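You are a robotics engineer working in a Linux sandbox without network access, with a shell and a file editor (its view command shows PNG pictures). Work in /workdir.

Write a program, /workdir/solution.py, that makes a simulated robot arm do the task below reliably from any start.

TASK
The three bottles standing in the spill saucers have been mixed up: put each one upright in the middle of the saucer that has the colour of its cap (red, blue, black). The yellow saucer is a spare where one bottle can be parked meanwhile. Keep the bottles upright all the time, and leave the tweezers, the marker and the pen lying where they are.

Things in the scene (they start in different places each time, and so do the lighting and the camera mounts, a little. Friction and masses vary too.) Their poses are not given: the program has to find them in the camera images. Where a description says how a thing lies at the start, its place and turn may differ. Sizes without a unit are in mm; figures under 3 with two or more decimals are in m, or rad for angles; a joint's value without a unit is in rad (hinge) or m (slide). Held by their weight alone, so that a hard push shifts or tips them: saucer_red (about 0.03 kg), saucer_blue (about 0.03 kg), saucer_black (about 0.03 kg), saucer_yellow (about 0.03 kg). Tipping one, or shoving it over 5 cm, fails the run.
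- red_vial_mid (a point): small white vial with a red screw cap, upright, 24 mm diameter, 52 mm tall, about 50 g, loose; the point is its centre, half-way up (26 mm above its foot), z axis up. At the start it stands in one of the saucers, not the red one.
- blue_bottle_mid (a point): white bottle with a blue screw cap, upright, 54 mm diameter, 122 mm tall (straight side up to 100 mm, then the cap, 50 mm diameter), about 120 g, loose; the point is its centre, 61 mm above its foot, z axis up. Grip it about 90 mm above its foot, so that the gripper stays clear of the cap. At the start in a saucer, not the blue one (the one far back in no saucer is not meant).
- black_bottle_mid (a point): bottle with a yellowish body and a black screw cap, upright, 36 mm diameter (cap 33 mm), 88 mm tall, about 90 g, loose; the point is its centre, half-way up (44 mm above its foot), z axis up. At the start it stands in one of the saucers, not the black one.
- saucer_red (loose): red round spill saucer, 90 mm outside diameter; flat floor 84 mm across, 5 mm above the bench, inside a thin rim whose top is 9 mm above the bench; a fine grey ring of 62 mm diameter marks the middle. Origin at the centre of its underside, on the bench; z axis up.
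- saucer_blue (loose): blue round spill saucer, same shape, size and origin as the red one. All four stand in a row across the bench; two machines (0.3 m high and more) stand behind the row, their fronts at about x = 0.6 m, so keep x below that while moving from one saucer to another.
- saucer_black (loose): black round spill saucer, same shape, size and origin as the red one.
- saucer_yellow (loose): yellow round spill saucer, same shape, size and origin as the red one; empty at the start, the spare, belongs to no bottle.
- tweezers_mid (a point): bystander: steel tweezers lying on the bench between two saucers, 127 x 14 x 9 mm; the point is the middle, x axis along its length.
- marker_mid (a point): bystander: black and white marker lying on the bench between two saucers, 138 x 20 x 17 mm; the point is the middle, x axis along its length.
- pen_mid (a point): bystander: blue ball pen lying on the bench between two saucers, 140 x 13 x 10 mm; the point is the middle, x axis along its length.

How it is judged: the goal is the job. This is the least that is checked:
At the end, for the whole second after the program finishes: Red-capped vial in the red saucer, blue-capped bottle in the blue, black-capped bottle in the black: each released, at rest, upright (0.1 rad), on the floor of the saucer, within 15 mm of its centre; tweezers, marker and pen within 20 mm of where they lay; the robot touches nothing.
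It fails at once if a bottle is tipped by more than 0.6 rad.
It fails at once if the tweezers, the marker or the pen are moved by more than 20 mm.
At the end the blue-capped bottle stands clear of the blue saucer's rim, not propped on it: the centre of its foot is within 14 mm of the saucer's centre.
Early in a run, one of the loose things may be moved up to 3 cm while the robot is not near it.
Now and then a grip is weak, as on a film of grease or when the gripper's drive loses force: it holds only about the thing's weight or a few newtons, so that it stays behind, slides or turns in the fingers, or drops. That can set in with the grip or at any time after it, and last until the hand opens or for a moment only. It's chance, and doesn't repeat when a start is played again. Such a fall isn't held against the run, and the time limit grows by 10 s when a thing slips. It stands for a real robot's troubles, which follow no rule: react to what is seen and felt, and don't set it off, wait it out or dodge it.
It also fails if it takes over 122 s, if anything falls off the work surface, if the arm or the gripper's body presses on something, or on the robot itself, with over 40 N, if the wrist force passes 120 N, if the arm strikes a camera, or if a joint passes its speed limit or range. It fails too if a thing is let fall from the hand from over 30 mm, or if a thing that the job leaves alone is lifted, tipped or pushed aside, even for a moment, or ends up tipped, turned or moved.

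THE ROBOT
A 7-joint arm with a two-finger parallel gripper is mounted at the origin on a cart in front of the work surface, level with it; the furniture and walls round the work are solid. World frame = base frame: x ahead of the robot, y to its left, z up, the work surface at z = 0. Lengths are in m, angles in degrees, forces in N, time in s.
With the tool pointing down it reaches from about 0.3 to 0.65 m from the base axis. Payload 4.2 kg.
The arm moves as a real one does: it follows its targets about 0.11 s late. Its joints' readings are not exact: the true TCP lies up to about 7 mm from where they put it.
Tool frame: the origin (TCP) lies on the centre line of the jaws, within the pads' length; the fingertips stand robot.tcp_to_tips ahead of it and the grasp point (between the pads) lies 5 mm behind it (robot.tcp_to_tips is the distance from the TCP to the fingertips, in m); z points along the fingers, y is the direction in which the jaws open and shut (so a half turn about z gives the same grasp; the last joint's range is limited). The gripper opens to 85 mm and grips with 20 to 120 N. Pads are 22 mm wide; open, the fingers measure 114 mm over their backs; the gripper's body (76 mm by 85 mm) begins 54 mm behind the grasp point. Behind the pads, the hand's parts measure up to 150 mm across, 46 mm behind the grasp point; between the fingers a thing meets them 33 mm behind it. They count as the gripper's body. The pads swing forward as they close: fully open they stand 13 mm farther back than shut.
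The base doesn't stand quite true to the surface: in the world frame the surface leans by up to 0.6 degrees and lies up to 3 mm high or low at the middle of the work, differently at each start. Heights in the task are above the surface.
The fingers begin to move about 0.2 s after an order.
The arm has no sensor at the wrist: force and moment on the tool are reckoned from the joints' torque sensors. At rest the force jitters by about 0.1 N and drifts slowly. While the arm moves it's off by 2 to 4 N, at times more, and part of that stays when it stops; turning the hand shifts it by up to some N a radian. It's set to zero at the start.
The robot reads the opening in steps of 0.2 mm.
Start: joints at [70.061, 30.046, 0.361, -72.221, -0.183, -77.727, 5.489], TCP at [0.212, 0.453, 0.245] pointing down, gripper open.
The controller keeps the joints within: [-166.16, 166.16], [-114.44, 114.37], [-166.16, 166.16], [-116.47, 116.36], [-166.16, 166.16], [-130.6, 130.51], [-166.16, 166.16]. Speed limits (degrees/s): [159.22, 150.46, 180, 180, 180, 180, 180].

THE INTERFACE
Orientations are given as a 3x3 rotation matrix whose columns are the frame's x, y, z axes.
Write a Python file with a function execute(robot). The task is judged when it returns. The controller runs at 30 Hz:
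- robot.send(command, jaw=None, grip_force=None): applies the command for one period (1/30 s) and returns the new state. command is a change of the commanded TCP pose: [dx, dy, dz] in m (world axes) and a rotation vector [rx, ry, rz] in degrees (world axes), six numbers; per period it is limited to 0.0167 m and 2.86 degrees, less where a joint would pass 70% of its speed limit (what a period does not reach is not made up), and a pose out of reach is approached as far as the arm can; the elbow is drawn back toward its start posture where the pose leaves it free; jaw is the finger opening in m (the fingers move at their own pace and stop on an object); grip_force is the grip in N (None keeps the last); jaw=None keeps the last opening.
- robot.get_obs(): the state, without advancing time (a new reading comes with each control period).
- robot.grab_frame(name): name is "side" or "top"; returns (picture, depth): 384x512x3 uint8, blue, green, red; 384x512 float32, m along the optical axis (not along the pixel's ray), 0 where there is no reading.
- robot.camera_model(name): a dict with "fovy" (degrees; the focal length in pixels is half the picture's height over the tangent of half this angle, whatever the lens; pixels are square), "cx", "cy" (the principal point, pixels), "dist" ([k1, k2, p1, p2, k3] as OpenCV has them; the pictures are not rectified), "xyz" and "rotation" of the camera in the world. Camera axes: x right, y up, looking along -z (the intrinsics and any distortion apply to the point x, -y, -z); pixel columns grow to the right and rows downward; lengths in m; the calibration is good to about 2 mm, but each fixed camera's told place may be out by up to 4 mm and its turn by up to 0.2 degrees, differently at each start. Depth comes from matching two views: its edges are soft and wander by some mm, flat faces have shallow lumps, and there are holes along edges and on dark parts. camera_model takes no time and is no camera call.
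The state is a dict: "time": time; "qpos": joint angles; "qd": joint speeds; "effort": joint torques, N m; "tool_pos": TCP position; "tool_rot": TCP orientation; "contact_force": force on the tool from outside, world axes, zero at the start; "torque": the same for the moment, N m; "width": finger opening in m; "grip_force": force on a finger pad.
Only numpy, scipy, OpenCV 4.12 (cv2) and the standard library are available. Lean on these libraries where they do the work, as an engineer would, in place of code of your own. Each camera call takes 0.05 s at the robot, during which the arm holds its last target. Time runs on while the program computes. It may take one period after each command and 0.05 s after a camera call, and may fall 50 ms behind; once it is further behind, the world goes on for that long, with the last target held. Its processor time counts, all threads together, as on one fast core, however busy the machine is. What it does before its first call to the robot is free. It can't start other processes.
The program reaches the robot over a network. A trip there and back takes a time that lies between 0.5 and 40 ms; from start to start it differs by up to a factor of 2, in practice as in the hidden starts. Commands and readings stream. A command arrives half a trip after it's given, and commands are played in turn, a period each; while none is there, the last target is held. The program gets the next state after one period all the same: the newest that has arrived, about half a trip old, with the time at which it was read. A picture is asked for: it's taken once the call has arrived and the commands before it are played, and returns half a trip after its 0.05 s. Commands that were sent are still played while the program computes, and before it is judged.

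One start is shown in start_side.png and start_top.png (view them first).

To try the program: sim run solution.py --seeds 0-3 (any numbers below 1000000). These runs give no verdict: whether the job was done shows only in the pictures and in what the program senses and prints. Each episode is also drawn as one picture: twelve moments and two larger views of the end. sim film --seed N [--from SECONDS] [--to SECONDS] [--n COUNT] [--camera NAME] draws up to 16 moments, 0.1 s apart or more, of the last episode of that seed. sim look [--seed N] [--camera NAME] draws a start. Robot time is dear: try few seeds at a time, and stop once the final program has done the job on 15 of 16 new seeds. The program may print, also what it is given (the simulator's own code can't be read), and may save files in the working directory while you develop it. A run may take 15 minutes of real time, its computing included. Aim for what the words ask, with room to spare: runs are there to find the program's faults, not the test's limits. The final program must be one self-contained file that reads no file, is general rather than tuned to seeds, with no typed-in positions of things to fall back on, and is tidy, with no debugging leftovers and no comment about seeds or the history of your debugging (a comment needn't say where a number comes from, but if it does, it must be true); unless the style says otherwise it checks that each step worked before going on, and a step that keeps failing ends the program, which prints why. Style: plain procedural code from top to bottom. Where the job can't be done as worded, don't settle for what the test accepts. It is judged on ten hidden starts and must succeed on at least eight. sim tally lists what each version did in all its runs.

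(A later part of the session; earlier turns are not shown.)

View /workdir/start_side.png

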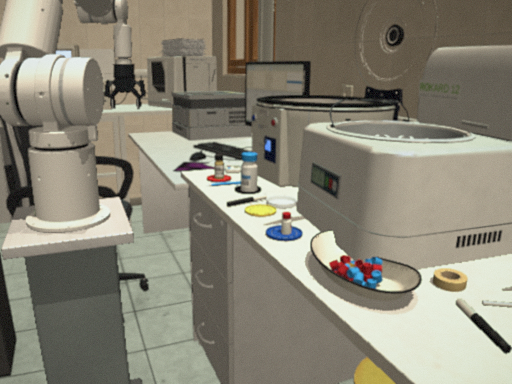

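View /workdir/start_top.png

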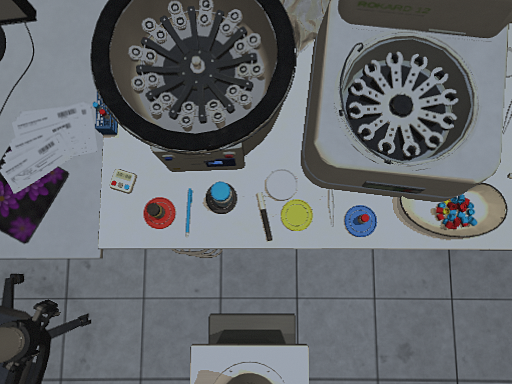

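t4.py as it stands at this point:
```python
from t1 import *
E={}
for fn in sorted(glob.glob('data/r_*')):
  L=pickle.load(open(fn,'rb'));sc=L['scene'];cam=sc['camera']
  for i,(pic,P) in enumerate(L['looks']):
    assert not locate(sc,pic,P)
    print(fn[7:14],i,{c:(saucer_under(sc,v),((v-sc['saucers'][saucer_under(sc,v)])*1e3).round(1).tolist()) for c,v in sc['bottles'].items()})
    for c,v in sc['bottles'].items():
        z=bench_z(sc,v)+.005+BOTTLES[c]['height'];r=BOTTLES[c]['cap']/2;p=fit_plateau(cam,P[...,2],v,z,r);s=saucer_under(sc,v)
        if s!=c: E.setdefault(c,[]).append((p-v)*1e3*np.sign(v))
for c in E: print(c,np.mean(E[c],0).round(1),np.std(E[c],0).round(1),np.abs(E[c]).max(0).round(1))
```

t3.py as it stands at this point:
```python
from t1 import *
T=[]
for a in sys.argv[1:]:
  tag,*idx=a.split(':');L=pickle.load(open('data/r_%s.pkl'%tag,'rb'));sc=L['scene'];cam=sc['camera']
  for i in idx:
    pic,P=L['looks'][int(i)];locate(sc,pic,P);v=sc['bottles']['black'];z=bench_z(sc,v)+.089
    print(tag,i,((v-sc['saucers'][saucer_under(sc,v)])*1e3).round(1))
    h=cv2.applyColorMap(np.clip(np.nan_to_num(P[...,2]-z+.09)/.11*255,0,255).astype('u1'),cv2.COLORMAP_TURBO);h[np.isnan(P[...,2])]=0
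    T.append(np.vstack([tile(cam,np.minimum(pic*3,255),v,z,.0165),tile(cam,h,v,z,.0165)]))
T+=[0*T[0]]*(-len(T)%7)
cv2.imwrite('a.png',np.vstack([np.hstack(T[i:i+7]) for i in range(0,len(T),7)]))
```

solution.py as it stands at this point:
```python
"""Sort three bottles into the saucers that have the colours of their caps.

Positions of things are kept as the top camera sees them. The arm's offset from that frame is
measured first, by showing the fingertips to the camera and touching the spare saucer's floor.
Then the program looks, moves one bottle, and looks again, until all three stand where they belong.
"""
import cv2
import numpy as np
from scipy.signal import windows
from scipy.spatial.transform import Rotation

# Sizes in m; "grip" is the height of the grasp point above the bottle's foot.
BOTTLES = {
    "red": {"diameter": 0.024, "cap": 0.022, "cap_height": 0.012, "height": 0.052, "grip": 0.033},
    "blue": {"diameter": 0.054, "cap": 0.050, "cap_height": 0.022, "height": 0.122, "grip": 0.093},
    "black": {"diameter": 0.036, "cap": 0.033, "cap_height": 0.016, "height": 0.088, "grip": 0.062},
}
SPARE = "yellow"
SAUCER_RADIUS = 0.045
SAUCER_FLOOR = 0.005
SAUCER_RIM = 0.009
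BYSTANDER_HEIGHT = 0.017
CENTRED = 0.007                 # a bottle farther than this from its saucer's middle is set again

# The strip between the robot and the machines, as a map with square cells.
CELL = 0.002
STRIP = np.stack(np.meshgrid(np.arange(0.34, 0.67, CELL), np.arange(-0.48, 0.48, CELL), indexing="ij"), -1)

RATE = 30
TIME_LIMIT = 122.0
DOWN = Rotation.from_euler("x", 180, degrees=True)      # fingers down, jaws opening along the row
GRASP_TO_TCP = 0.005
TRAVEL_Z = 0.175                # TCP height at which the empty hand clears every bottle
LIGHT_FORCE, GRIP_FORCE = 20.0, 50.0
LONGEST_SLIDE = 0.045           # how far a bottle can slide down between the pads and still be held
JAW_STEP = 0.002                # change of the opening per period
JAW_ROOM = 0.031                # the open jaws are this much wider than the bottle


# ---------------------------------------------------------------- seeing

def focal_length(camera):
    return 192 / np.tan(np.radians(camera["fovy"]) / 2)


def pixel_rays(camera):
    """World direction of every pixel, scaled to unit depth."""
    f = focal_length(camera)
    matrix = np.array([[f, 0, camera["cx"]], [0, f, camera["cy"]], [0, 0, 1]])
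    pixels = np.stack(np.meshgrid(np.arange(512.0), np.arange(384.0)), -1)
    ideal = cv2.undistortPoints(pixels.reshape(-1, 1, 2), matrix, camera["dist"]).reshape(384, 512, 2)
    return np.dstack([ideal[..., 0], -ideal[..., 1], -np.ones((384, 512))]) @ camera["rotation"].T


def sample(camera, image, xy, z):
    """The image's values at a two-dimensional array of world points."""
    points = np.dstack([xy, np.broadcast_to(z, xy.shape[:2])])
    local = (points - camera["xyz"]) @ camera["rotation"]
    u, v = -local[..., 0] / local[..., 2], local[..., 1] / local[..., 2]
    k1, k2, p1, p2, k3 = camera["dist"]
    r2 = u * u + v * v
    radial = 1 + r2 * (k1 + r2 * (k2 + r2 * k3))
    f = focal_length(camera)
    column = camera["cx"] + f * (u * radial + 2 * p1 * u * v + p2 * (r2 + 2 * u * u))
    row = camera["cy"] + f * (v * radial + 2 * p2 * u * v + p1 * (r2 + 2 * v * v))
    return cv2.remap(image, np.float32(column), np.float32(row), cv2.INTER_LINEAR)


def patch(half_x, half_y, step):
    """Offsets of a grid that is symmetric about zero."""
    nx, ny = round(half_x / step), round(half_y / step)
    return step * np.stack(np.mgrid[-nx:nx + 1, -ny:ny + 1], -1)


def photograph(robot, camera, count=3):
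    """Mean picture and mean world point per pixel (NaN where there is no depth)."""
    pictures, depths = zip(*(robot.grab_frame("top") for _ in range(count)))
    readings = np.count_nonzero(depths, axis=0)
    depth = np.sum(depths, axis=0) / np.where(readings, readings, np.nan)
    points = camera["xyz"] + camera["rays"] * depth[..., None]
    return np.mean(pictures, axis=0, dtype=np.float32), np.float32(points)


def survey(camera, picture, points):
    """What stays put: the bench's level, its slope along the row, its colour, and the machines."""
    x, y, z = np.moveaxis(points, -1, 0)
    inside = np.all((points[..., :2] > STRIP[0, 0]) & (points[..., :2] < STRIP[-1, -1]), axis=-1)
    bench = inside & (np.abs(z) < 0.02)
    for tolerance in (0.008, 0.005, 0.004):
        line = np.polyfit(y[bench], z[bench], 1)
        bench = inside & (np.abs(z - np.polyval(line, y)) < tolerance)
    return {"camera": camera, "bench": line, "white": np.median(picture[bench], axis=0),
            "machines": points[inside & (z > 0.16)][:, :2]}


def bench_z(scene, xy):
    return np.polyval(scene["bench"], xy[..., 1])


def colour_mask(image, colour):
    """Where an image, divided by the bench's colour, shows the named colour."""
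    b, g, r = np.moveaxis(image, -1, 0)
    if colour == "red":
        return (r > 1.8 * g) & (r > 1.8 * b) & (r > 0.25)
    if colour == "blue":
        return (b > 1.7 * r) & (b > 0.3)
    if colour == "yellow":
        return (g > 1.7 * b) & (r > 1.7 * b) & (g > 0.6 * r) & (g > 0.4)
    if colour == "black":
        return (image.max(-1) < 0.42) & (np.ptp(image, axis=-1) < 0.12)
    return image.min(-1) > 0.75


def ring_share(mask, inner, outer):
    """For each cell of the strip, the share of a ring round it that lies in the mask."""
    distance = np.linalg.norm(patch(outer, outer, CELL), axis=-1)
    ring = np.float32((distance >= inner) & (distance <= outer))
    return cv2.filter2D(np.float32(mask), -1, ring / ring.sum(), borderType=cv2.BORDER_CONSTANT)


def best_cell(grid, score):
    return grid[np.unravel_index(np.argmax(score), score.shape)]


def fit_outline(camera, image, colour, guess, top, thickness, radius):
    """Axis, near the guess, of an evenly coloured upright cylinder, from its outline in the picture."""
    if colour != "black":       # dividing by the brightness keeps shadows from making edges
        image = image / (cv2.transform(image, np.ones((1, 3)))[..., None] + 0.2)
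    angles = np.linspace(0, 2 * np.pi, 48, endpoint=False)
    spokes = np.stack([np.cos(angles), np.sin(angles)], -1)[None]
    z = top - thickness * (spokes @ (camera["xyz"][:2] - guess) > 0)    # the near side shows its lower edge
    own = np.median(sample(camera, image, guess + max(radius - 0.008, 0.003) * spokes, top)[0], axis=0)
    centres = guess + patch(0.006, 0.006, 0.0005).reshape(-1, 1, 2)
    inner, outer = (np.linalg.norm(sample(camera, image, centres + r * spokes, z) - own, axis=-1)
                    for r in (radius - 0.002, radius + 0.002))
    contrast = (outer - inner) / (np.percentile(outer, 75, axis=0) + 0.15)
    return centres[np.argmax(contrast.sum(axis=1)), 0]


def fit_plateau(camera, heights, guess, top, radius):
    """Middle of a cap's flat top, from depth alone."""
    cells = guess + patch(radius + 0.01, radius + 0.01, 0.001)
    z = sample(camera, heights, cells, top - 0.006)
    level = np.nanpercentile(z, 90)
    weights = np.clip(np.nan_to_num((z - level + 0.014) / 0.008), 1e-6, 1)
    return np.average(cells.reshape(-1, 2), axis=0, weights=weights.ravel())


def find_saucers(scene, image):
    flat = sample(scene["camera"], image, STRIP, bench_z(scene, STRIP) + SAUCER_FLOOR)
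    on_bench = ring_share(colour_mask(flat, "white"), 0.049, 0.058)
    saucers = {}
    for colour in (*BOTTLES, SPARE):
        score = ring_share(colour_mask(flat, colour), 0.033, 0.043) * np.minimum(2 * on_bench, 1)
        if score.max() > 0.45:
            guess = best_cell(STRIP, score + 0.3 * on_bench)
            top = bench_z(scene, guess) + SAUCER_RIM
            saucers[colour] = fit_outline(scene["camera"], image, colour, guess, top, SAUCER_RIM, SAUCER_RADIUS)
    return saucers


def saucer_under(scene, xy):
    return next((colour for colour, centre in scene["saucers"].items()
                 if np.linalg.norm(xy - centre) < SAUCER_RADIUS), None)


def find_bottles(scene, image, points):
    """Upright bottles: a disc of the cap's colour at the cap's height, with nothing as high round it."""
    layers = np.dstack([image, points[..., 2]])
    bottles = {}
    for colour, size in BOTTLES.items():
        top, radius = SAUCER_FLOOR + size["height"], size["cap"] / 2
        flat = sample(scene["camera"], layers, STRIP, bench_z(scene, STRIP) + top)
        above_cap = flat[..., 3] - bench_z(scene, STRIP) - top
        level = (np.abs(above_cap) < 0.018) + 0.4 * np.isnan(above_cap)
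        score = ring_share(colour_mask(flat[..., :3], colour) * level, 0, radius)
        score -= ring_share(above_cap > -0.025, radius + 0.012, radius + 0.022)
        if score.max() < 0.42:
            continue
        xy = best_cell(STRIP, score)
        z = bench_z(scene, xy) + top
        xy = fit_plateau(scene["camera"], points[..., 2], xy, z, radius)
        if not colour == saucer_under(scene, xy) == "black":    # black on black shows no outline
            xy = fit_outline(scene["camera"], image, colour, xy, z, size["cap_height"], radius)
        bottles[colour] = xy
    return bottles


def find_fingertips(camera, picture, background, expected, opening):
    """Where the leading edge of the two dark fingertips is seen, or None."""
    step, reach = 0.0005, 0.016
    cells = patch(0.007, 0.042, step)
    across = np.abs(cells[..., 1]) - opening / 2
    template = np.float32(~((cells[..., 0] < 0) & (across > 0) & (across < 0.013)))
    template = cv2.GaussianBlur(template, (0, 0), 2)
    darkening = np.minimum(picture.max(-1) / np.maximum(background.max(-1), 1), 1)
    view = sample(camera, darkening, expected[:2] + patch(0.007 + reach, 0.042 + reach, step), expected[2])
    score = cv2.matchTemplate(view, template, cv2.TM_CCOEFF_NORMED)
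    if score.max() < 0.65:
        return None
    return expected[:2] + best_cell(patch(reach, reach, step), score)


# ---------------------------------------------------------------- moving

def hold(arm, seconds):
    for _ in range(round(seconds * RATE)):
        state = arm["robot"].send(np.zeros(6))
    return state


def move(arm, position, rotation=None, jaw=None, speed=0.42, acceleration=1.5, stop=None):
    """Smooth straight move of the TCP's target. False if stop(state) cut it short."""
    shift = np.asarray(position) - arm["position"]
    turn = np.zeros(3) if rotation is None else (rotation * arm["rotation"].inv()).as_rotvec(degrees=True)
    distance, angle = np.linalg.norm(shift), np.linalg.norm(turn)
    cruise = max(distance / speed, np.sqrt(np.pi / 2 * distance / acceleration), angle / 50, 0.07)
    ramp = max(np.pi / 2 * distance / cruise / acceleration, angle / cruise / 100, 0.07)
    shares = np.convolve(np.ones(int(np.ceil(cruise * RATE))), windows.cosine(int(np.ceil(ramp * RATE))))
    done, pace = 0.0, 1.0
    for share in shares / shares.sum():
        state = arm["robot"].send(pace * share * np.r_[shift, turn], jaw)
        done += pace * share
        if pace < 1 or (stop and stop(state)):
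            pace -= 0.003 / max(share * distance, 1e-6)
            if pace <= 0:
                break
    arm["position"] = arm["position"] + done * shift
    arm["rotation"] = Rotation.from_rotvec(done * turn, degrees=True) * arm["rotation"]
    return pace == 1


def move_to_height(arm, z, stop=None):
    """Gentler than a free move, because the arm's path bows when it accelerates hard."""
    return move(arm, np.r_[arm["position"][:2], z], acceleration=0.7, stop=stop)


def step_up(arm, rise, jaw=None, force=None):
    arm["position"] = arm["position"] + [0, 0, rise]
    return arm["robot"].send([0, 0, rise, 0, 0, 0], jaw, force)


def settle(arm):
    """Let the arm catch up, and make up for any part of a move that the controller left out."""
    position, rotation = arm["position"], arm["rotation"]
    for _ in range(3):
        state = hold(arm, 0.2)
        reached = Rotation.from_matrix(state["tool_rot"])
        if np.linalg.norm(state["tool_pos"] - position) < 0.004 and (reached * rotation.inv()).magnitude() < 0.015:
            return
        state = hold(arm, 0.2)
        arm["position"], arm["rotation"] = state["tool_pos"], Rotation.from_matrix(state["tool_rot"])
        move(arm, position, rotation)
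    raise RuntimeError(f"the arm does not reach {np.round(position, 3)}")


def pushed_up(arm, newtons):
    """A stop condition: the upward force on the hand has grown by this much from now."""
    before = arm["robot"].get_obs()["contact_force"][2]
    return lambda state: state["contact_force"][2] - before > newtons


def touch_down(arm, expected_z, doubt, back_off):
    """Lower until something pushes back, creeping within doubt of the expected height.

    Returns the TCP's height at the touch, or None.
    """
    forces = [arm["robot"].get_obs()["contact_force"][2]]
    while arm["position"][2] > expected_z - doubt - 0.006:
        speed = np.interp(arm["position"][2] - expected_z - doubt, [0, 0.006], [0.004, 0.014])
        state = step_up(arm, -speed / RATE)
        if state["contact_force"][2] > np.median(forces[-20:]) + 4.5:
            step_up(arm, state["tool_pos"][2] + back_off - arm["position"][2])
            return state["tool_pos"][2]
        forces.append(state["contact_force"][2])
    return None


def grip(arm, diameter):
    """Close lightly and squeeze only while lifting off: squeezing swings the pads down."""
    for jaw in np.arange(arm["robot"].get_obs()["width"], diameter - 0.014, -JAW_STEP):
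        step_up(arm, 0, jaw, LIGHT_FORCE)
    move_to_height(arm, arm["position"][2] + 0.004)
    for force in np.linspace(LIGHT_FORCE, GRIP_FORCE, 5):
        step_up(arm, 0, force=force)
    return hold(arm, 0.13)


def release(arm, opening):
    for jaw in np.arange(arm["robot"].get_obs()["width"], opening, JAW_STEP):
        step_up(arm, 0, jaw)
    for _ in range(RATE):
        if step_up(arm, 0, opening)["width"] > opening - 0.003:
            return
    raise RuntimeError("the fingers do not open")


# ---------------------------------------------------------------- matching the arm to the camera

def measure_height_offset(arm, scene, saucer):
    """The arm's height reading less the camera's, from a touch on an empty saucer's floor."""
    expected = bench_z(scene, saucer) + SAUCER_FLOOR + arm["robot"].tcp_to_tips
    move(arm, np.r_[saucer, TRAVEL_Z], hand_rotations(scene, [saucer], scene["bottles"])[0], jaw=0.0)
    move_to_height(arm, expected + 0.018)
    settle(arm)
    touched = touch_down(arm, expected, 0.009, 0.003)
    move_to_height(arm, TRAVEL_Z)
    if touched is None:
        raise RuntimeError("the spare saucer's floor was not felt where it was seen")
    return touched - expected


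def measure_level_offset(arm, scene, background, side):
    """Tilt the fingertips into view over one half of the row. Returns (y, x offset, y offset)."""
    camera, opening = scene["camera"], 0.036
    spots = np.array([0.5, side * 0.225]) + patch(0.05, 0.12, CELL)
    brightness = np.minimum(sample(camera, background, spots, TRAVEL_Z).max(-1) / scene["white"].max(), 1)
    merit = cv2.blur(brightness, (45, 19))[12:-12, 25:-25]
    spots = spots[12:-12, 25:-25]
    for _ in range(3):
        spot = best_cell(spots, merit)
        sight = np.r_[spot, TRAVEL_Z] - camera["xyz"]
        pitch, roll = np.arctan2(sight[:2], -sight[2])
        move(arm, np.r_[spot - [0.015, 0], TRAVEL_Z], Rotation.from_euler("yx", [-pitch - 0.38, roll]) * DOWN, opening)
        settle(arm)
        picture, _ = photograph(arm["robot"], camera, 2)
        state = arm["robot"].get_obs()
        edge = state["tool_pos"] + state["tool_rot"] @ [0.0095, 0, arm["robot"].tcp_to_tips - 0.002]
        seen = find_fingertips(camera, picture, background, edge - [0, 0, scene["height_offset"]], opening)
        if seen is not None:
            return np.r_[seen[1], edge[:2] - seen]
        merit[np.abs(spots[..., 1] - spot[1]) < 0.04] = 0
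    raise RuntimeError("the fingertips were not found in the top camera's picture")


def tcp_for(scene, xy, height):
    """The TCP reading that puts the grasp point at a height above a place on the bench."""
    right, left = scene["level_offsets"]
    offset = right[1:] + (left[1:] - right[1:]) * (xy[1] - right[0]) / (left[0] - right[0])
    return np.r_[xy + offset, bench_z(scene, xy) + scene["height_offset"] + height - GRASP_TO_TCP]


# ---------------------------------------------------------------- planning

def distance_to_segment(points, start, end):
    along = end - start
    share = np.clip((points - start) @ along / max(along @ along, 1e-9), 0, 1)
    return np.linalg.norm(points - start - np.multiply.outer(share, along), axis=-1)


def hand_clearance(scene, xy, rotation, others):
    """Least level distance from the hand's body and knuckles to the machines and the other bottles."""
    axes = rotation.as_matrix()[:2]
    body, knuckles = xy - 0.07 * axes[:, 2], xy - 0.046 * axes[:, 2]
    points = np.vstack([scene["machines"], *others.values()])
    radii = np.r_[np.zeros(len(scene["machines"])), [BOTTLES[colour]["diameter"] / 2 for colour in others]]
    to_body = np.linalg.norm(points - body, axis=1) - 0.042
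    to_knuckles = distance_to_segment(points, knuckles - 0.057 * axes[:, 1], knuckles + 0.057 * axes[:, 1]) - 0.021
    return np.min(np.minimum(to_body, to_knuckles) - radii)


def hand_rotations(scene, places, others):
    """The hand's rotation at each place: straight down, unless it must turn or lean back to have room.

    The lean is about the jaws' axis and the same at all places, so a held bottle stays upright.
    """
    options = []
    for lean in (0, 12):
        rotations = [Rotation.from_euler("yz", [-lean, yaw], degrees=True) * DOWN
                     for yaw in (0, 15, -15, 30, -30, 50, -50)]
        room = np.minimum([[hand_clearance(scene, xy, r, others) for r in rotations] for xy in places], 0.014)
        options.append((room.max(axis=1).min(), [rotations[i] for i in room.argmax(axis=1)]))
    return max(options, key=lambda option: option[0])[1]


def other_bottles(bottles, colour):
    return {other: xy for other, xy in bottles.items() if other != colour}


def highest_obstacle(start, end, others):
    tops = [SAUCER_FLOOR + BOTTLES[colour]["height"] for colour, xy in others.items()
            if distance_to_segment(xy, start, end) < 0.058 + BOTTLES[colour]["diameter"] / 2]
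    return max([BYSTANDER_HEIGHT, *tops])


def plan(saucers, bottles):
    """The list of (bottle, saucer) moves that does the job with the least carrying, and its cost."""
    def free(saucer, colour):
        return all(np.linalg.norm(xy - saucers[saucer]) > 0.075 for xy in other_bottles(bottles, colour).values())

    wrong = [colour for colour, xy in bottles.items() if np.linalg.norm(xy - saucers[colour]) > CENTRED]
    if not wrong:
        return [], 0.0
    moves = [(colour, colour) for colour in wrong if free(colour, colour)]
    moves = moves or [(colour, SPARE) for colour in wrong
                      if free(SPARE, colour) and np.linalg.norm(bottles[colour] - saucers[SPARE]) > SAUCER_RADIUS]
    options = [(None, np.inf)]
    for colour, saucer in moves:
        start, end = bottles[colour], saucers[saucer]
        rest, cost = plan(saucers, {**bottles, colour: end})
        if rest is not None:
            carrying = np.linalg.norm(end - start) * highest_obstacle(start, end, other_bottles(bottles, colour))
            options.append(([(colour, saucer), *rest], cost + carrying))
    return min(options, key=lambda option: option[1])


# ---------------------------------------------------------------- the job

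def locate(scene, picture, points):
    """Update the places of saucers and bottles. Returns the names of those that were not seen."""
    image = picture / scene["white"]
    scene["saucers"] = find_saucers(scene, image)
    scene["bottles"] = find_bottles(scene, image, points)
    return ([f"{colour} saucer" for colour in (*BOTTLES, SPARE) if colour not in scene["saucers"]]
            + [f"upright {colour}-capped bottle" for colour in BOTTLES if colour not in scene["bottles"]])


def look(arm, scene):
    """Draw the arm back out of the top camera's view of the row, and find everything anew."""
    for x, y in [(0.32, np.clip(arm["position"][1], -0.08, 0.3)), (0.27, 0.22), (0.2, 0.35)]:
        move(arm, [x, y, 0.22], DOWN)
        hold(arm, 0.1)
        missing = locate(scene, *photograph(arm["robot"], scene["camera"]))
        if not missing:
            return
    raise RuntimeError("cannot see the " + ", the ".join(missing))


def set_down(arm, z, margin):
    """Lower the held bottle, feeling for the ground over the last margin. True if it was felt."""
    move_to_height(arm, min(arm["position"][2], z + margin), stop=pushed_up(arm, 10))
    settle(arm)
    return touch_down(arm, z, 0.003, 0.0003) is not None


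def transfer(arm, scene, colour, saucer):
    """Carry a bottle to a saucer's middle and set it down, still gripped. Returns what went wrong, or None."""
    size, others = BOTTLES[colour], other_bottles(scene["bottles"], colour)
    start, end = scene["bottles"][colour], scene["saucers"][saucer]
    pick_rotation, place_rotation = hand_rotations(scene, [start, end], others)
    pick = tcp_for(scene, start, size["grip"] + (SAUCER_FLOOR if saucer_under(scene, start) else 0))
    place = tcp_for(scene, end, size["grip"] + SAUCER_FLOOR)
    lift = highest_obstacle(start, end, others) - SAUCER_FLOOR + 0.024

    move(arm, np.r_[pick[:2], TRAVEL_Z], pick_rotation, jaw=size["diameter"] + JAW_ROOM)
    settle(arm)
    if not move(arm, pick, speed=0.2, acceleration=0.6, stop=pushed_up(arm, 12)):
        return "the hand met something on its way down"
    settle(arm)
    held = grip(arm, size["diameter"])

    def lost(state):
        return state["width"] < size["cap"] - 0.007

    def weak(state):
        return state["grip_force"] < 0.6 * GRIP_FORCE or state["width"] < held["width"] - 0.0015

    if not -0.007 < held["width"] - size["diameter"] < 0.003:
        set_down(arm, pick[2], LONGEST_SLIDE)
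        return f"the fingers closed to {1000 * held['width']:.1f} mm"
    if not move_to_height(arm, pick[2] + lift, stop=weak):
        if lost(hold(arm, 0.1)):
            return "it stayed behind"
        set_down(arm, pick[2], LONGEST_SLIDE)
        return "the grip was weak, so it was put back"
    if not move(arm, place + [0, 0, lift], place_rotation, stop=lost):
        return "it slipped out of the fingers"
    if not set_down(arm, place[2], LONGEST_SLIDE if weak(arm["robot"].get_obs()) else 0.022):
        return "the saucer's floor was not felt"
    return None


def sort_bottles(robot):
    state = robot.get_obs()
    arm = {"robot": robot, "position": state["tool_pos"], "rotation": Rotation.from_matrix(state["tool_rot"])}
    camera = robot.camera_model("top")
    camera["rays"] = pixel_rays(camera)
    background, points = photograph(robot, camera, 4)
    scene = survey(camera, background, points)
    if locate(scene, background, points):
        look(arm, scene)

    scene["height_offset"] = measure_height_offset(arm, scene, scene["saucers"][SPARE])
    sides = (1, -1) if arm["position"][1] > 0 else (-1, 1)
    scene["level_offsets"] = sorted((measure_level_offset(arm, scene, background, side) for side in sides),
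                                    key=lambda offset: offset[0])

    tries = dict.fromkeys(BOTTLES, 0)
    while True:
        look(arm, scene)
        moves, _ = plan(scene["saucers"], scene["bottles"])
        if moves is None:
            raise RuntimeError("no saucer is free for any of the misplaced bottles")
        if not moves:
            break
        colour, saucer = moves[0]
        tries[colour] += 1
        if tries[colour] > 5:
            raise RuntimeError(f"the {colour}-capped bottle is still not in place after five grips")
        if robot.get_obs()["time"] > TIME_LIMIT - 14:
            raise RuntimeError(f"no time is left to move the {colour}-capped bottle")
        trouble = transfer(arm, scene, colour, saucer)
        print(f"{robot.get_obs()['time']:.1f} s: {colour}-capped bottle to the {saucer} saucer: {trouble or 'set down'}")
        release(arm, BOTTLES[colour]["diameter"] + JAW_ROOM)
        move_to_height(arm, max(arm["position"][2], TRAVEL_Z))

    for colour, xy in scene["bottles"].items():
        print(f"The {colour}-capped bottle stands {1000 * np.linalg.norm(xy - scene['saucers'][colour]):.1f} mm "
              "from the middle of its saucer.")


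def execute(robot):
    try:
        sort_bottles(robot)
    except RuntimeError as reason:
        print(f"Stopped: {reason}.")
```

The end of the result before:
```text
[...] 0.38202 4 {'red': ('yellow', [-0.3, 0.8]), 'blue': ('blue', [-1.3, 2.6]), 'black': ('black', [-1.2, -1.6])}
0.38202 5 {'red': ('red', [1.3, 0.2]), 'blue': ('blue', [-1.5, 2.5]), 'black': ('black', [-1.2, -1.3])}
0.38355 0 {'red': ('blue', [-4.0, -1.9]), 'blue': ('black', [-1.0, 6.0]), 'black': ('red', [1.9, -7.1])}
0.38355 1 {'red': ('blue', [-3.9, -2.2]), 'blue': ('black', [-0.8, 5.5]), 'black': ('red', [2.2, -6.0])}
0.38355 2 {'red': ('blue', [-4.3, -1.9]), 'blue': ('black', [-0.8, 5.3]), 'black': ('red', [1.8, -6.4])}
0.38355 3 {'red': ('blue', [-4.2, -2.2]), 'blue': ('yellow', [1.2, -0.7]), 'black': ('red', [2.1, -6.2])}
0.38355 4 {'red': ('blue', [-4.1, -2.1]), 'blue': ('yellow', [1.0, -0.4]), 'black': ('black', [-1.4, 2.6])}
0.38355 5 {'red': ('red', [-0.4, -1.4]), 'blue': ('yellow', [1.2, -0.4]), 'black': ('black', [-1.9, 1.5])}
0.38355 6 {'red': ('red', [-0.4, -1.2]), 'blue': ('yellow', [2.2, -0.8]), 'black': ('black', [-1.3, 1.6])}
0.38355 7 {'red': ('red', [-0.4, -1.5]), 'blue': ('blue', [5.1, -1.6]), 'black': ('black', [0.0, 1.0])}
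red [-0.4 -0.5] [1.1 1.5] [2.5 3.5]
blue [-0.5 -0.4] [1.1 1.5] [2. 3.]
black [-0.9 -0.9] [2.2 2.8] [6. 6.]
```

```bash
cd /workdir; python3 - <<'E'
s=open('solution.py').read()
a='''    contrast = (outer - inner) / (np.percentile(outer, 75, axis=0) + 0.15)
'''
assert a in s
s=s.replace(a,'''    contrast = np.tanh(outer / 0.35) - np.tanh(inner / 0.35)       # edges between two other colours count little
''')
open('solution.py','w').write(s)
E
python3 t4.py | grep -v 0.37019; python3 t3.py 0.35427:0:1:2:4:5:6:7 0.35842:1:4 0.38202:1:5 0.34804:1:2:5 0.38355:1:-1 0.37019:1 >/dev/null
```

View /workdir/a.png

```text
0.34804 0 {'red': ('blue', [-2.6, 5.3]), 'blue': ('black', [-4.6, -6.9]), 'black': ('red', [2.6, 3.6])}
0.34804 1 {'red': ('blue', [-2.5, 5.0]), 'blue': ('black', [-4.7, -7.1]), 'black': ('red', [2.7, 4.0])}
0.34804 2 {'red': ('yellow', [1.1, 1.0]), 'blue': ('black', [-4.6, -6.9]), 'black': ('red', [2.8, 4.0])}
0.34804 3 {'red': ('yellow', [1.1, 1.2]), 'blue': ('blue', [0.6, -1.3]), 'black': ('red', [2.5, 4.1])}
0.34804 4 {'red': ('yellow', [1.3, 1.2]), 'blue': ('blue', [0.6, -1.1]), 'black': ('black', [-3.2, -2.8])}
0.34804 5 {'red': ('red', [2.5, -1.2]), 'blue': ('blue', [0.7, -1.0]), 'black': ('black', [-2.6, -2.2])}
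0.35427 0 {'red': ('blue', [0.4, 4.4]), 'blue': ('black', [1.7, -4.7]), 'black': ('red', [1.8, -0.3])}
0.35427 1 {'red': ('blue', [0.4, 4.1]), 'blue': ('black', [1.4, -4.6]), 'black': ('red', [1.0, -0.5])}
0.35427 2 {'red': ('blue', [0.3, 4.3]), 'blue': ('black', [1.6, -4.4]), 'black': ('yellow', [0.3, -3.8])}
0.35427 3 {'red': ('red', [3.1, 0.4]), 'blue': ('black', [1.7, -4.5]), 'black': ('yellow', [0.4, -3.4])}
0.35427 4 {'red': ('red', [3.1, 0.6]), 'blue': ('blue', [1.3, -2.0]), 'black': ('yellow', [0.3, -3.3])}
0.35427 5 {'red': ('red', [3.4, 0.6]), 'blue': ('blue', [1.2, -2.1]), 'black': ('black', [-3.9, -0.4])}
0.35427 6 {'red': ('red', [3.0, 0.3]), 'blue': ('blue', [1.0, -2.1]), 'black': ('black', [-6.9, 0.6])}
0.35427 7 {'red': ('red', [3.3, 0.2]), 'blue': ('blue', [1.6, -2.0]), 'black': ('black', [1.2, -0.6])}
0.35427 8 {'red': ('red', [3.0, 0.4]), 'blue': ('blue', [1.2, -2.0]), 'black': ('black', [-8.2, -1.2])}
0.35842 0 {'red': ('blue', [1.4, -3.3]), 'blue': ('black', [-5.0, -0.2]), 'black': ('red', [-2.9, 2.0])}
0.35842 1 {'red': ('blue', [1.5, -3.5]), 'blue': ('black', [-5.1, 0.1]), 'black': ('red', [-2.7, 2.3])}
0.35842 2 {'red': ('yellow', [-0.7, 0.2]), 'blue': ('black', [-5.1, 0.1]), 'black': ('red', [-2.9, 2.3])}
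0.35842 3 {'red': ('yellow', [-0.2, -0.1]), 'blue': ('blue', [0.0, 0.6]), 'black': ('red', [-2.9, 2.1])}
0.35842 4 {'red': ('yellow', [-0.6, -0.0]), 'blue': ('blue', [-0.0, 0.6]), 'black': ('black', [2.8, -3.4])}
0.35842 5 {'red': ('red', [2.1, -0.8]), 'blue': ('blue', [0.0, 0.7]), 'black': ('black', [1.9, -2.4])}
0.38202 0 {'red': ('blue', [4.3, -0.7]), 'blue': ('black', [-2.4, -2.4]), 'black': ('red', [3.5, -0.3])}
0.38202 1 {'red': ('blue', [3.9, -0.8]), 'blue': ('black', [-2.5, -2.6]), 'black': ('red', [3.9, -0.5])}
0.38202 2 {'red': ('yellow', [-0.4, 1.2]), 'blue': ('black', [-2.7, -2.4]), 'black': ('red', [3.3, -0.4])}
0.38202 3 {'red': ('yellow', [-0.1, 1.2]), 'blue': ('blue', [-1.6, 2.6]), 'black': ('red', [3.2, -0.5])}
0.38202 4 {'red': ('yellow', [-0.3, 0.8]), 'blue': ('blue', [-1.3, 2.6]), 'black': ('black', [-1.2, -1.6])}
0.38202 5 {'red': ('red', [1.8, 0.7]), 'blue': ('blue', [-1.5, 2.5]), 'black': ('black', [-1.2, -1.3])}
0.38355 0 {'red': ('blue', [-4.0, -1.4]), 'blue': ('black', [-1.0, 5.5]), 'black': ('red', [1.9, -7.1])}
0.38355 1 {'red': ('blue', [-3.9, -1.7]), 'blue': ('black', [-0.8, 5.5]), 'black': ('red', [1.7, -7.0])}
0.38355 2 {'red': ('blue', [-4.3, -1.4]), 'blue': ('black', [-0.8, 4.8]), 'black': ('red', [1.8, -6.9])}
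0.38355 3 {'red': ('blue', [-4.2, -1.7]), 'blue': ('yellow', [1.2, -0.7]), 'black': ('red', [2.1, -6.7])}
0.38355 4 {'red': ('blue', [-4.1, -1.6]), 'blue': ('yellow', [1.0, -0.4]), 'black': ('black', [-1.4, 2.1])}
0.38355 5 {'red': ('red', [0.1, -1.4]), 'blue': ('yellow', [1.2, -0.4]), 'black': ('black', [-1.9, 1.0])}
0.38355 6 {'red': ('red', [0.1, -1.2]), 'blue': ('yellow', [2.2, -0.8]), 'black': ('black', [-1.3, 1.1])}
0.38355 7 {'red': ('red', [0.1, -1.5]), 'blue': ('blue', [5.1, -1.6]), 'black': ('black', [0.0, 0.5])}
red [-0.3 -0.2] [1.2 1.6] [3.  3.5]
blue [-0.4 -0.3] [1.2 1.5] [2.  2.5]
black [0.1 1.3] [1.4 0.9] [3.  3.5]
```

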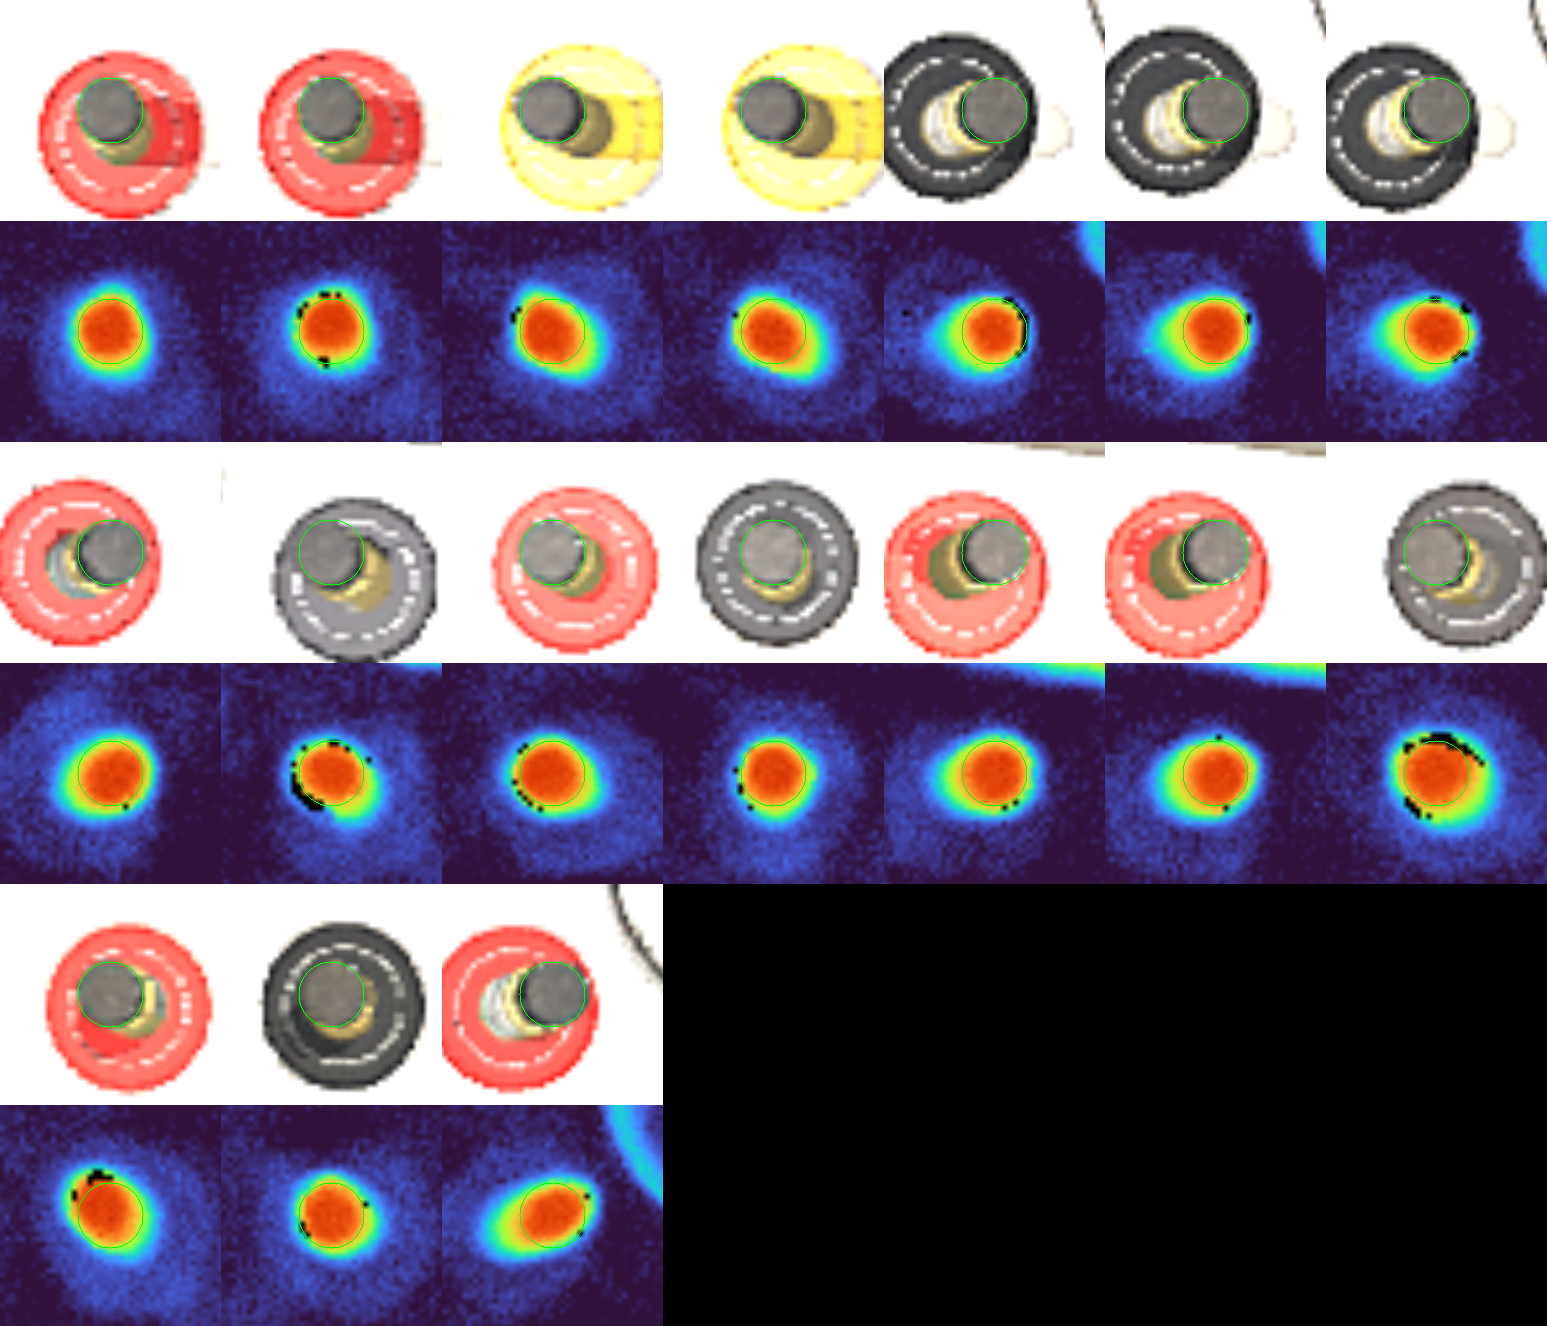

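```bash
cd /workdir; sed -i 's/"cap_height": 0.016/"cap_height": 0.020/' solution.py; cat solution.py wrap.py > dev.py; sim run dev.py --seeds 6-11
```

```text
seed 6: ran (5.83 s, 0.28 s of it while the program computed)
  peaks (forces smoothed over 0.04 s; joint_speed as a share of its limit): {'wrist_N': 1.79, 'joint_speed': 0.28}
  printed:
       tag 0.36640
       look 0.3 ['upright black-capped bottle'] {'red': [491.5, -103.0], 'blue': [469.5, -269.5], 'black': [542.0, 106.0], 'yellow': [472.5, 313.0]} {'red': ('blue', [5.1, 1.9]), 'blue': ('black', [3.2, -4.7])}
       look 2.4 ['upright black-capped bottle'] {} {'red': ('blue', [4.9, 2.1]), 'blue': ('black', [3.1, -4.6])}
       look 3.4 ['upright black-capped bottle'] {} {'red': ('blue', [5.0, 2.1]), 'blue': ('black', [2.8, -4.4])}
       look 4.5 ['upright black-capped bottle'] {} {'red': ('blue', [5.1, 2.0]), 'blue': ('black', [3.2, -4.4])}
    Stopped: cannot see the upright black-capped bottle.
seed 7: ran (62.69 s, 0.52 s of it while the program computed)
  peaks (forces smoothed over 0.04 s; joint_speed as a share of its limit): {'wrist_N': 14.37, 'joint_speed': 0.44}
  printed:
       tag 0.36763
       look 0.3 [] {'red': [484.0, -315.0], 'blue': [479.5, -109.0], 'black': [474.0, 286.5], 'yellow': [480.5, 91.5]} {'red': ('blue', [-5.9, -2.5]), 'blue': ('black', [-6.4, 0.6]), 'black': ('red', [3.6, 1.0])}
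       touch 7.0 -0.6 w 0.0 xyerr [0.1, 0.2]
       tips [522.9, 208.4, 171.7] [-0.5, 3.5]
       tips [521.2, -155.6, 170.0] [4.0, 6.0]
       look 12.7 [] {} {'red': ('blue', [-5.8, -2.6]), 'blue': ('black', [-6.8, 0.3]), 'black': ('red', [3.8, 0.7])}
       grip 16.5 33.5 51.4 err [0.9, -0.1, -0.0] [-0.2 -1.4 -1.4]
       touch 22.7 -1.5 w 33.5 xyerr [0.4, 0.2]
    22.7 s: black-capped bottle to the yellow saucer: set down
       look 25.6 [] {} {'red': ('blue', [-5.6, -2.9]), 'blue': ('black', [-6.6, 0.4]), 'black': ('yellow', [-0.4, -2.7])}
       grip 29.5 21.7 51.2 err [0.2, 0.8, -1.6] [ 0.1 -0.7 -0.1]
       touch 34.1 0.9 w 21.7 xyerr [0.2, 0.2]
    34.1 s: red-capped bottle to the red saucer: set down
       look 37.4 [] {} {'red': ('red', [2.2, 2.1]), 'blue': ('black', [-6.5, 0.2]), 'black': ('yellow', [-0.3, -2.3])}
       grip 41.4 49.9 52.5 err [0.2, 0.4, -1.2] [-0.8 -1.6 -0.7]
       touch 47.2 1.2 w 49.9 xyerr [0.2, 1.1]
    47.2 s: blue-capped bottle to the blue saucer: set down
       look 50.0 [] {} {'red': ('red', [2.1, 2.3]), 'blue': ('blue', [2.0, 0.9]), 'black': ('yellow', [-0.3, -2.4])}
       grip 53.8 33.5 51.4 err [-0.7, -0.1, -2.4] [-1.8 -1.9 -0.2]
       touch 58.4 0.2 w 33.5 xyerr [0.1, 0.8]
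    58.4 s: black-capped bottle to the black saucer: set down
       look 61.3 [] {} {'red': ('red', [2.0, 2.2]), 'blue': ('blue', [2.1, 1.2]), 'black': ('black', [2.0, -3.1])}
    The red-capped bottle stands 3.0 mm from the middle of its saucer.
    The blue-capped bottle stands 2.4 mm from the middle of its saucer.
    The black-capped bottle stands 3.7 mm from the middle of its saucer.
seed 8: ran (64.57 s, 0.55 s of it while the program computed)
  peaks (forces smoothed over 0.04 s; joint_speed as a share of its limit): {'wrist_N': 27.74, 'joint_speed': 0.52}
  printed:
       tag 0.35152
       look 0.3 [] {'red': [462.0, -327.0], 'blue': [492.0, -118.5], 'black': [480.0, 345.5], 'yellow': [487.0, 50.5]} {'red': ('blue', [0.2, 3.5]), 'blue': ('black', [4.4, -0.5]), 'black': ('red', [4.2, -3.2])}
       touch 6.8 0.3 w 0.0 xyerr [0.1, 0.1]
       tips [474.2, 207.9, 170.5] [1.0, 4.0]
       tips [508.2, -297.7, 169.8] [7.5, 6.5]
       look 12.8 [] {} {'red': ('blue', [-0.1, 3.7]), 'blue': ('black', [4.6, -0.6]), 'black': ('red', [4.6, -3.3])}
       grip 16.6 33.5 51.3 err [1.2, -0.4, 0.7] [ 0.3  4.8 -1.7]
       touch 22.6 -0.6 w 33.5 xyerr [0.4, 0.1]
    22.6 s: black-capped bottle to the yellow saucer: set down
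       look 25.6 [] {} {'red': ('blue', [0.4, 3.5]), 'blue': ('black', [4.4, -0.3]), 'black': ('yellow', [-0.4, -2.7])}
       grip 30.0 21.9 48.9 err [0.4, -0.9, -3.4] [-4.4  4.3 28.1]
       touch 34.7 0.6 w 21.7 xyerr [0.4, -1.5]
    34.7 s: red-capped bottle to the red saucer: set down
       look 38.1 [] {} {'red': ('red', [0.5, -0.3]), 'blue': ('black', [4.6, -0.5]), 'black': ('yellow', [-0.5, -2.8])}
       grip 42.7 49.9 51.9 err [-0.2, 0.3, 0.1] [ 0.5  4.1 -2. ]
       touch 49.2 0.8 w 49.9 xyerr [-0.2, 0.8]
    49.2 s: blue-capped bottle to the blue saucer: set down
       look 52.1 [] {} {'red': ('red', [0.5, -0.7]), 'blue': ('blue', [1.6, 1.2]), 'black': ('yellow', [-0.4, -2.7])}
       grip 55.7 33.1 50.7 err [-1.4, -0.2, -1.1] [-1.1  4.4 -1.4]
       touch 60.2 3.5 w 33.1 xyerr [-0.2, 0.1]
    60.2 s: black-capped bottle to the black saucer: set down
       look 63.2 [] {} {'red': ('red', [0.8, -0.5]), 'blue': ('blue', [1.5, 1.1]), 'black': ('black', [2.8, -2.4])}
    The red-capped bottle stands 0.9 mm from the middle of its saucer.
    The blue-capped bottle stands 1.9 mm from the middle of its saucer.
    The black-capped bottle stands 3.7 mm from the middle of its saucer.
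seed 9: ran (75.17 s, 0.57 s of it while the program computed)
  peaks (forces smoothed over 0.04 s; joint_speed as a share of its limit): {'wrist_N': 25.24, 'joint_speed': 0.49}
  printed:
       tag 0.35347
       look 0.3 [] {'red': [481.0, 351.0], 'blue': [499.5, 77.5], 'black': [490.0, -348.5], 'yellow': [481.5, -131.5]} {'red': ('blue', [-1.9, -1.9]), 'blue': ('black', [-4.1, -5.8]), 'black': ('red', [-2.7, -2.5])}
       touch 6.9 1.4 w 0.0 xyerr [0.5, 0.1]
       tips [524.9, -154.5, 169.8] [-1.0, 4.0]
       tips [493.1, 195.9, 168.1] [-5.5, 3.5]
       look 12.6 [] {} {'red': ('blue', [-1.6, -1.8]), 'blue': ('black', [-4.3, -5.7]), 'black': ('red', [-2.9, -2.1])}
       grip 16.2 34.4 14.6 err [1.5, 1.4, 1.0] [-2.5 -0.7 -2.6]
       touch 20.0 None w 34.9 xyerr [0.2, 0.2]
    20.0 s: black-capped bottle to the yellow saucer: the grip was weak, so it was put back
       look 22.9 [] {} {'red': ('blue', [-1.6, -2.0]), 'blue': ('black', [-4.2, -5.5]), 'black': ('red', [-1.6, -4.8])}
       grip 27.1 33.5 47.6 err [1.4, -1.0, -2.9] [-5.4 -1.6 24. ]
       touch 33.1 -0.1 w 33.3 xyerr [1.2, -0.6]
    33.1 s: black-capped bottle to the yellow saucer: set down
       look 36.0 [] {} {'red': ('blue', [-1.6, -1.8]), 'blue': ('black', [-4.1, -5.6]), 'black': ('yellow', [-0.3, 0.1])}
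       grip 39.9 21.7 50.9 err [0.1, -1.5, -2.3] [-2.4 -1.3 -2.6]
       touch 44.5 1.3 w 21.7 xyerr [1.2, -1.2]
    44.5 s: red-capped bottle to the red saucer: set down
       look 47.6 [] {} {'red': ('red', [3.8, 0.3]), 'blue': ('black', [-4.2, -5.7]), 'black': ('yellow', [-0.3, 0.3])}
       grip 52.8 49.9 52.7 err [-0.4, -2.3, 1.0] [-2.2 -1.7 -2.3]
       touch 59.1 0.2 w 49.9 xyerr [-0.7, -2.1]
    59.1 s: blue-capped bottle to the blue saucer: set down
       look 62.0 [] {} {'red': ('red', [3.8, 0.3]), 'blue': ('blue', [2.6, -2.4]), 'black': ('yellow', [-0.7, 0.4])}
       grip 65.8 33.1 51.3 err [-1.1, -1.8, -0.7] [-2.1 -1.6 -4.3]
       touch 70.5 0.8 w 33.1 xyerr [-0.8, -2.1]
    70.5 s: black-capped bottle to the black saucer: set down
       look 73.8 [] {} {'red': ('red', [3.9, 0.2]), 'blue': ('blue', [2.8, -2.9]), 'black': ('black', [1.8, 3.0])}
    The red-capped bottle stands 3.9 mm from the middle of its saucer.
    The blue-capped bottle stands 4.0 mm from the middle of its saucer.
    The black-capped bottle stands 3.5 mm from the middle of its saucer.
seed 10: ran (82.48 s, 0.64 s of it while the program computed)
  peaks (forces smoothed over 0.04 s; joint_speed as a share of its limit): {'wrist_N': 31.34, 'joint_speed': 0.5}
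  printed:
       tag 0.36976
       look 0.3 [] {'red': [512.5, 78.5], 'blue': [485.5, -126.0], 'black': [488.5, 329.0], 'yellow': [491.0, -340.5]} {'red': ('blue', [2.2, 6.1]), 'blue': ('black', [2.7, 2.3]), 'black': ('red', [3.3, 1.7])}
       touch 7.0 2.0 w 0.0 xyerr [0.2, 0.2]
       tips [521.7, -253.6, 170.3] [4.0, 4.5]
       tips [472.1, 203.6, 166.6] [-1.0, 2.5]
       look 12.9 [] {} {'red': ('blue', [2.6, 5.6]), 'blue': ('black', [3.2, 2.4]), 'black': ('red', [3.4, 1.5])}
       grip 16.4 49.2 52.2 err [1.5, 1.2, 0.9] [ 0.9  0.9 -2.2]
       touch 22.5 2.4 w 49.2 xyerr [0.1, 0.1]
    22.5 s: blue-capped bottle to the yellow saucer: set down
       look 25.7 [] {} {'red': ('blue', [2.2, 5.8]), 'blue': ('yellow', [-0.9, 2.9]), 'black': ('red', [3.4, 1.6])}
       grip 29.5 34.4 15.5 err [-0.2, 0.2, -2.0] [ 0.1  0.8 -0.9]
       touch 31.1 0.6 w 34.4 xyerr [-0.2, 0.0]
    31.1 s: black-capped bottle to the black saucer: the grip was weak, so it was put back
       look 34.1 [] {} {'red': ('blue', [2.1, 6.2]), 'blue': ('yellow', [-1.1, 2.8]), 'black': ('red', [3.8, 1.4])}
       grip 38.3 33.3 46.9 err [0.7, -0.6, -2.9] [-1.6  6.7 31.4]
       touch 42.8 1.5 w 33.1 xyerr [0.6, -0.7]
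    42.8 s: black-capped bottle to the black saucer: set down
       look 45.7 [] {} {'red': ('blue', [2.3, 5.7]), 'blue': ('yellow', [-1.0, 2.6]), 'black': ('black', [2.1, -0.4])}
       grip 50.0 23.5 2.1 err [0.6, -0.7, -0.7] [ 0.7  1.5 -1.8]
       touch 53.8 None w 23.5 xyerr [0.3, -0.7]
    53.8 s: red-capped bottle to the red saucer: the grip was weak, so it was put back
       look 56.9 [] {} {'red': ('blue', [3.1, 5.3]), 'blue': ('yellow', [-1.0, 2.7]), 'black': ('black', [1.9, -0.8])}
       grip 60.7 21.9 48.6 err [0.3, -0.9, -3.5] [ 0.4  5.  24.7]
       touch 65.4 0.3 w 21.9 xyerr [0.5, -1.2]
    65.4 s: red-capped bottle to the red saucer: set down
       look 68.5 [] {} {'red': ('red', [1.6, -3.1]), 'blue': ('yellow', [-1.2, 2.8]), 'black': ('black', [1.9, -0.0])}
       grip 73.1 49.9 52.7 err [-0.3, -1.7, 0.5] [ 0.4  0.9 -1.7]
       touch 78.3 -1.2 w 49.9 xyerr [-0.6, -1.5]
    78.3 s: blue-capped bottle to the blue saucer: set down
       look 81.1 [] {} {'red': ('red', [1.4, -3.1]), 'blue': ('blue', [2.2, -1.9]), 'black': ('black', [3.0, -0.2])}
    The red-capped bottle stands 3.4 mm from the middle of its saucer.
    The blue-capped bottle stands 2.9 mm from the middle of its saucer.
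    The black-capped bottle stands 3.0 mm from the middle of its saucer.
seed 11: ran (84.49 s, 0.64 s of it while the program computed)
  peaks (forces smoothed over 0.04 s; joint_speed as a share of its limit): {'wrist_N': 28.45, 'joint_speed': 0.48}
  printed:
       tag 0.34447
       look 0.3 [] {'red': [475.0, -118.0], 'blue': [472.0, -349.0], 'black': [517.5, 262.5], 'yellow': [480.0, 58.5]} {'red': ('blue', [-3.8, 4.1]), 'blue': ('black', [-0.5, -4.2]), 'black': ('red', [-4.5, -5.6])}
       touch 6.0 3.2 w 0.0 xyerr [0.1, 0.2]
       tips [508.6, 296.4, 169.1] [4.5, 4.0]
       tips [511.4, -256.3, 167.4] [11.5, 8.0]
       look 12.2 [] {} {'red': ('blue', [-3.6, 4.1]), 'blue': ('black', [-0.1, -4.0]), 'black': ('red', [-4.3, -5.6])}
       grip 15.8 33.3 47.0 err [0.6, 0.4, -3.1] [-1.4 -0.5 30.4]
       touch 20.1 1.6 w 33.1 xyerr [0.3, 0.7]
    20.1 s: black-capped bottle to the yellow saucer: set down
       look 23.0 [] {} {'red': ('blue', [-3.6, 4.3]), 'blue': ('black', [-0.2, -3.8]), 'black': ('yellow', [-0.8, -1.4])}
       grip 27.9 21.7 50.9 err [0.9, -2.4, 1.2] [-0.9  0.3 -0.2]
       touch 30.4 4.4 w 21.4 xyerr [-0.3, -1.7]
    30.4 s: red-capped bottle to the red saucer: the grip was weak, so it was put back
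       look 33.8 [] {} {'red': ('blue', [-2.9, 6.3]), 'blue': ('black', [-0.0, -3.8]), 'black': ('yellow', [-0.6, -1.3])}
       grip 38.4 21.7 49.4 err [-0.9, -1.4, -3.1] [-2.2  3.1 17.3]
       touch 42.0 4.0 w 21.4 xyerr [-0.3, -1.0]
    42.0 s: red-capped bottle to the red saucer: the grip was weak, so it was put back
       look 45.4 [] {} {'red': ('blue', [-2.0, 9.3]), 'blue': ('black', [0.0, -4.4]), 'black': ('yellow', [-0.8, -1.6])}
       grip 50.0 21.7 49.4 err [-0.6, -1.0, -3.1] [-2.8  3.3 18.1]
       touch 54.5 1.1 w 21.7 xyerr [-0.4, -1.1]
    54.5 s: red-capped bottle to the red saucer: set down
       look 57.6 [] {} {'red': ('red', [1.4, -1.8]), 'blue': ('black', [0.1, -4.6]), 'black': ('yellow', [-0.5, -1.4])}
       grip 62.1 49.9 49.4 err [0.2, 1.5, -1.9] [-5.  -0.4 15.1]
       touch 68.8 0.7 w 49.7 xyerr [-0.3, 1.5]
    68.8 s: blue-capped bottle to the blue saucer: set down
       look 72.0 [] {'black': [517.0, 260.0]} {'red': ('red', [0.9, -1.5]), 'blue': ('blue', [1.5, 5.1]), 'black': ('yellow', [-0.7, -1.3])}
       grip 75.7 33.1 51.1 err [-0.7, 1.4, -1.1] [-0.4  0.6 -0.3]
       touch 80.0 2.6 w 33.1 xyerr [-0.2, 1.7]
    80.0 s: black-capped bottle to the black saucer: set down
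       look 83.1 [] {} {'red': ('red', [1.2, -1.5]), 'blue': ('blue', [1.3, 5.4]), 'black': ('black', [-1.0, -3.3])}
    The red-capped bottle stands 2.0 mm from the middle of its saucer.
    The blue-capped bottle stands 5.6 mm from the middle of its saucer.
    The black-capped bottle stands 3.5 mm from the middle of its saucer.
seed 6 drawn, picture: /workdir/pics/film_20_6.png
seed 7 drawn, picture: /workdir/pics/film_20_7.png
seed 8 drawn, picture: /workdir/pics/film_20_8.png
seed 9 drawn, picture: /workdir/pics/film_20_9.png
seed 10 drawn, picture: /workdir/pics/film_20_10.png
seed 11 drawn, picture: /workdir/pics/film_20_11.png
6 run
```

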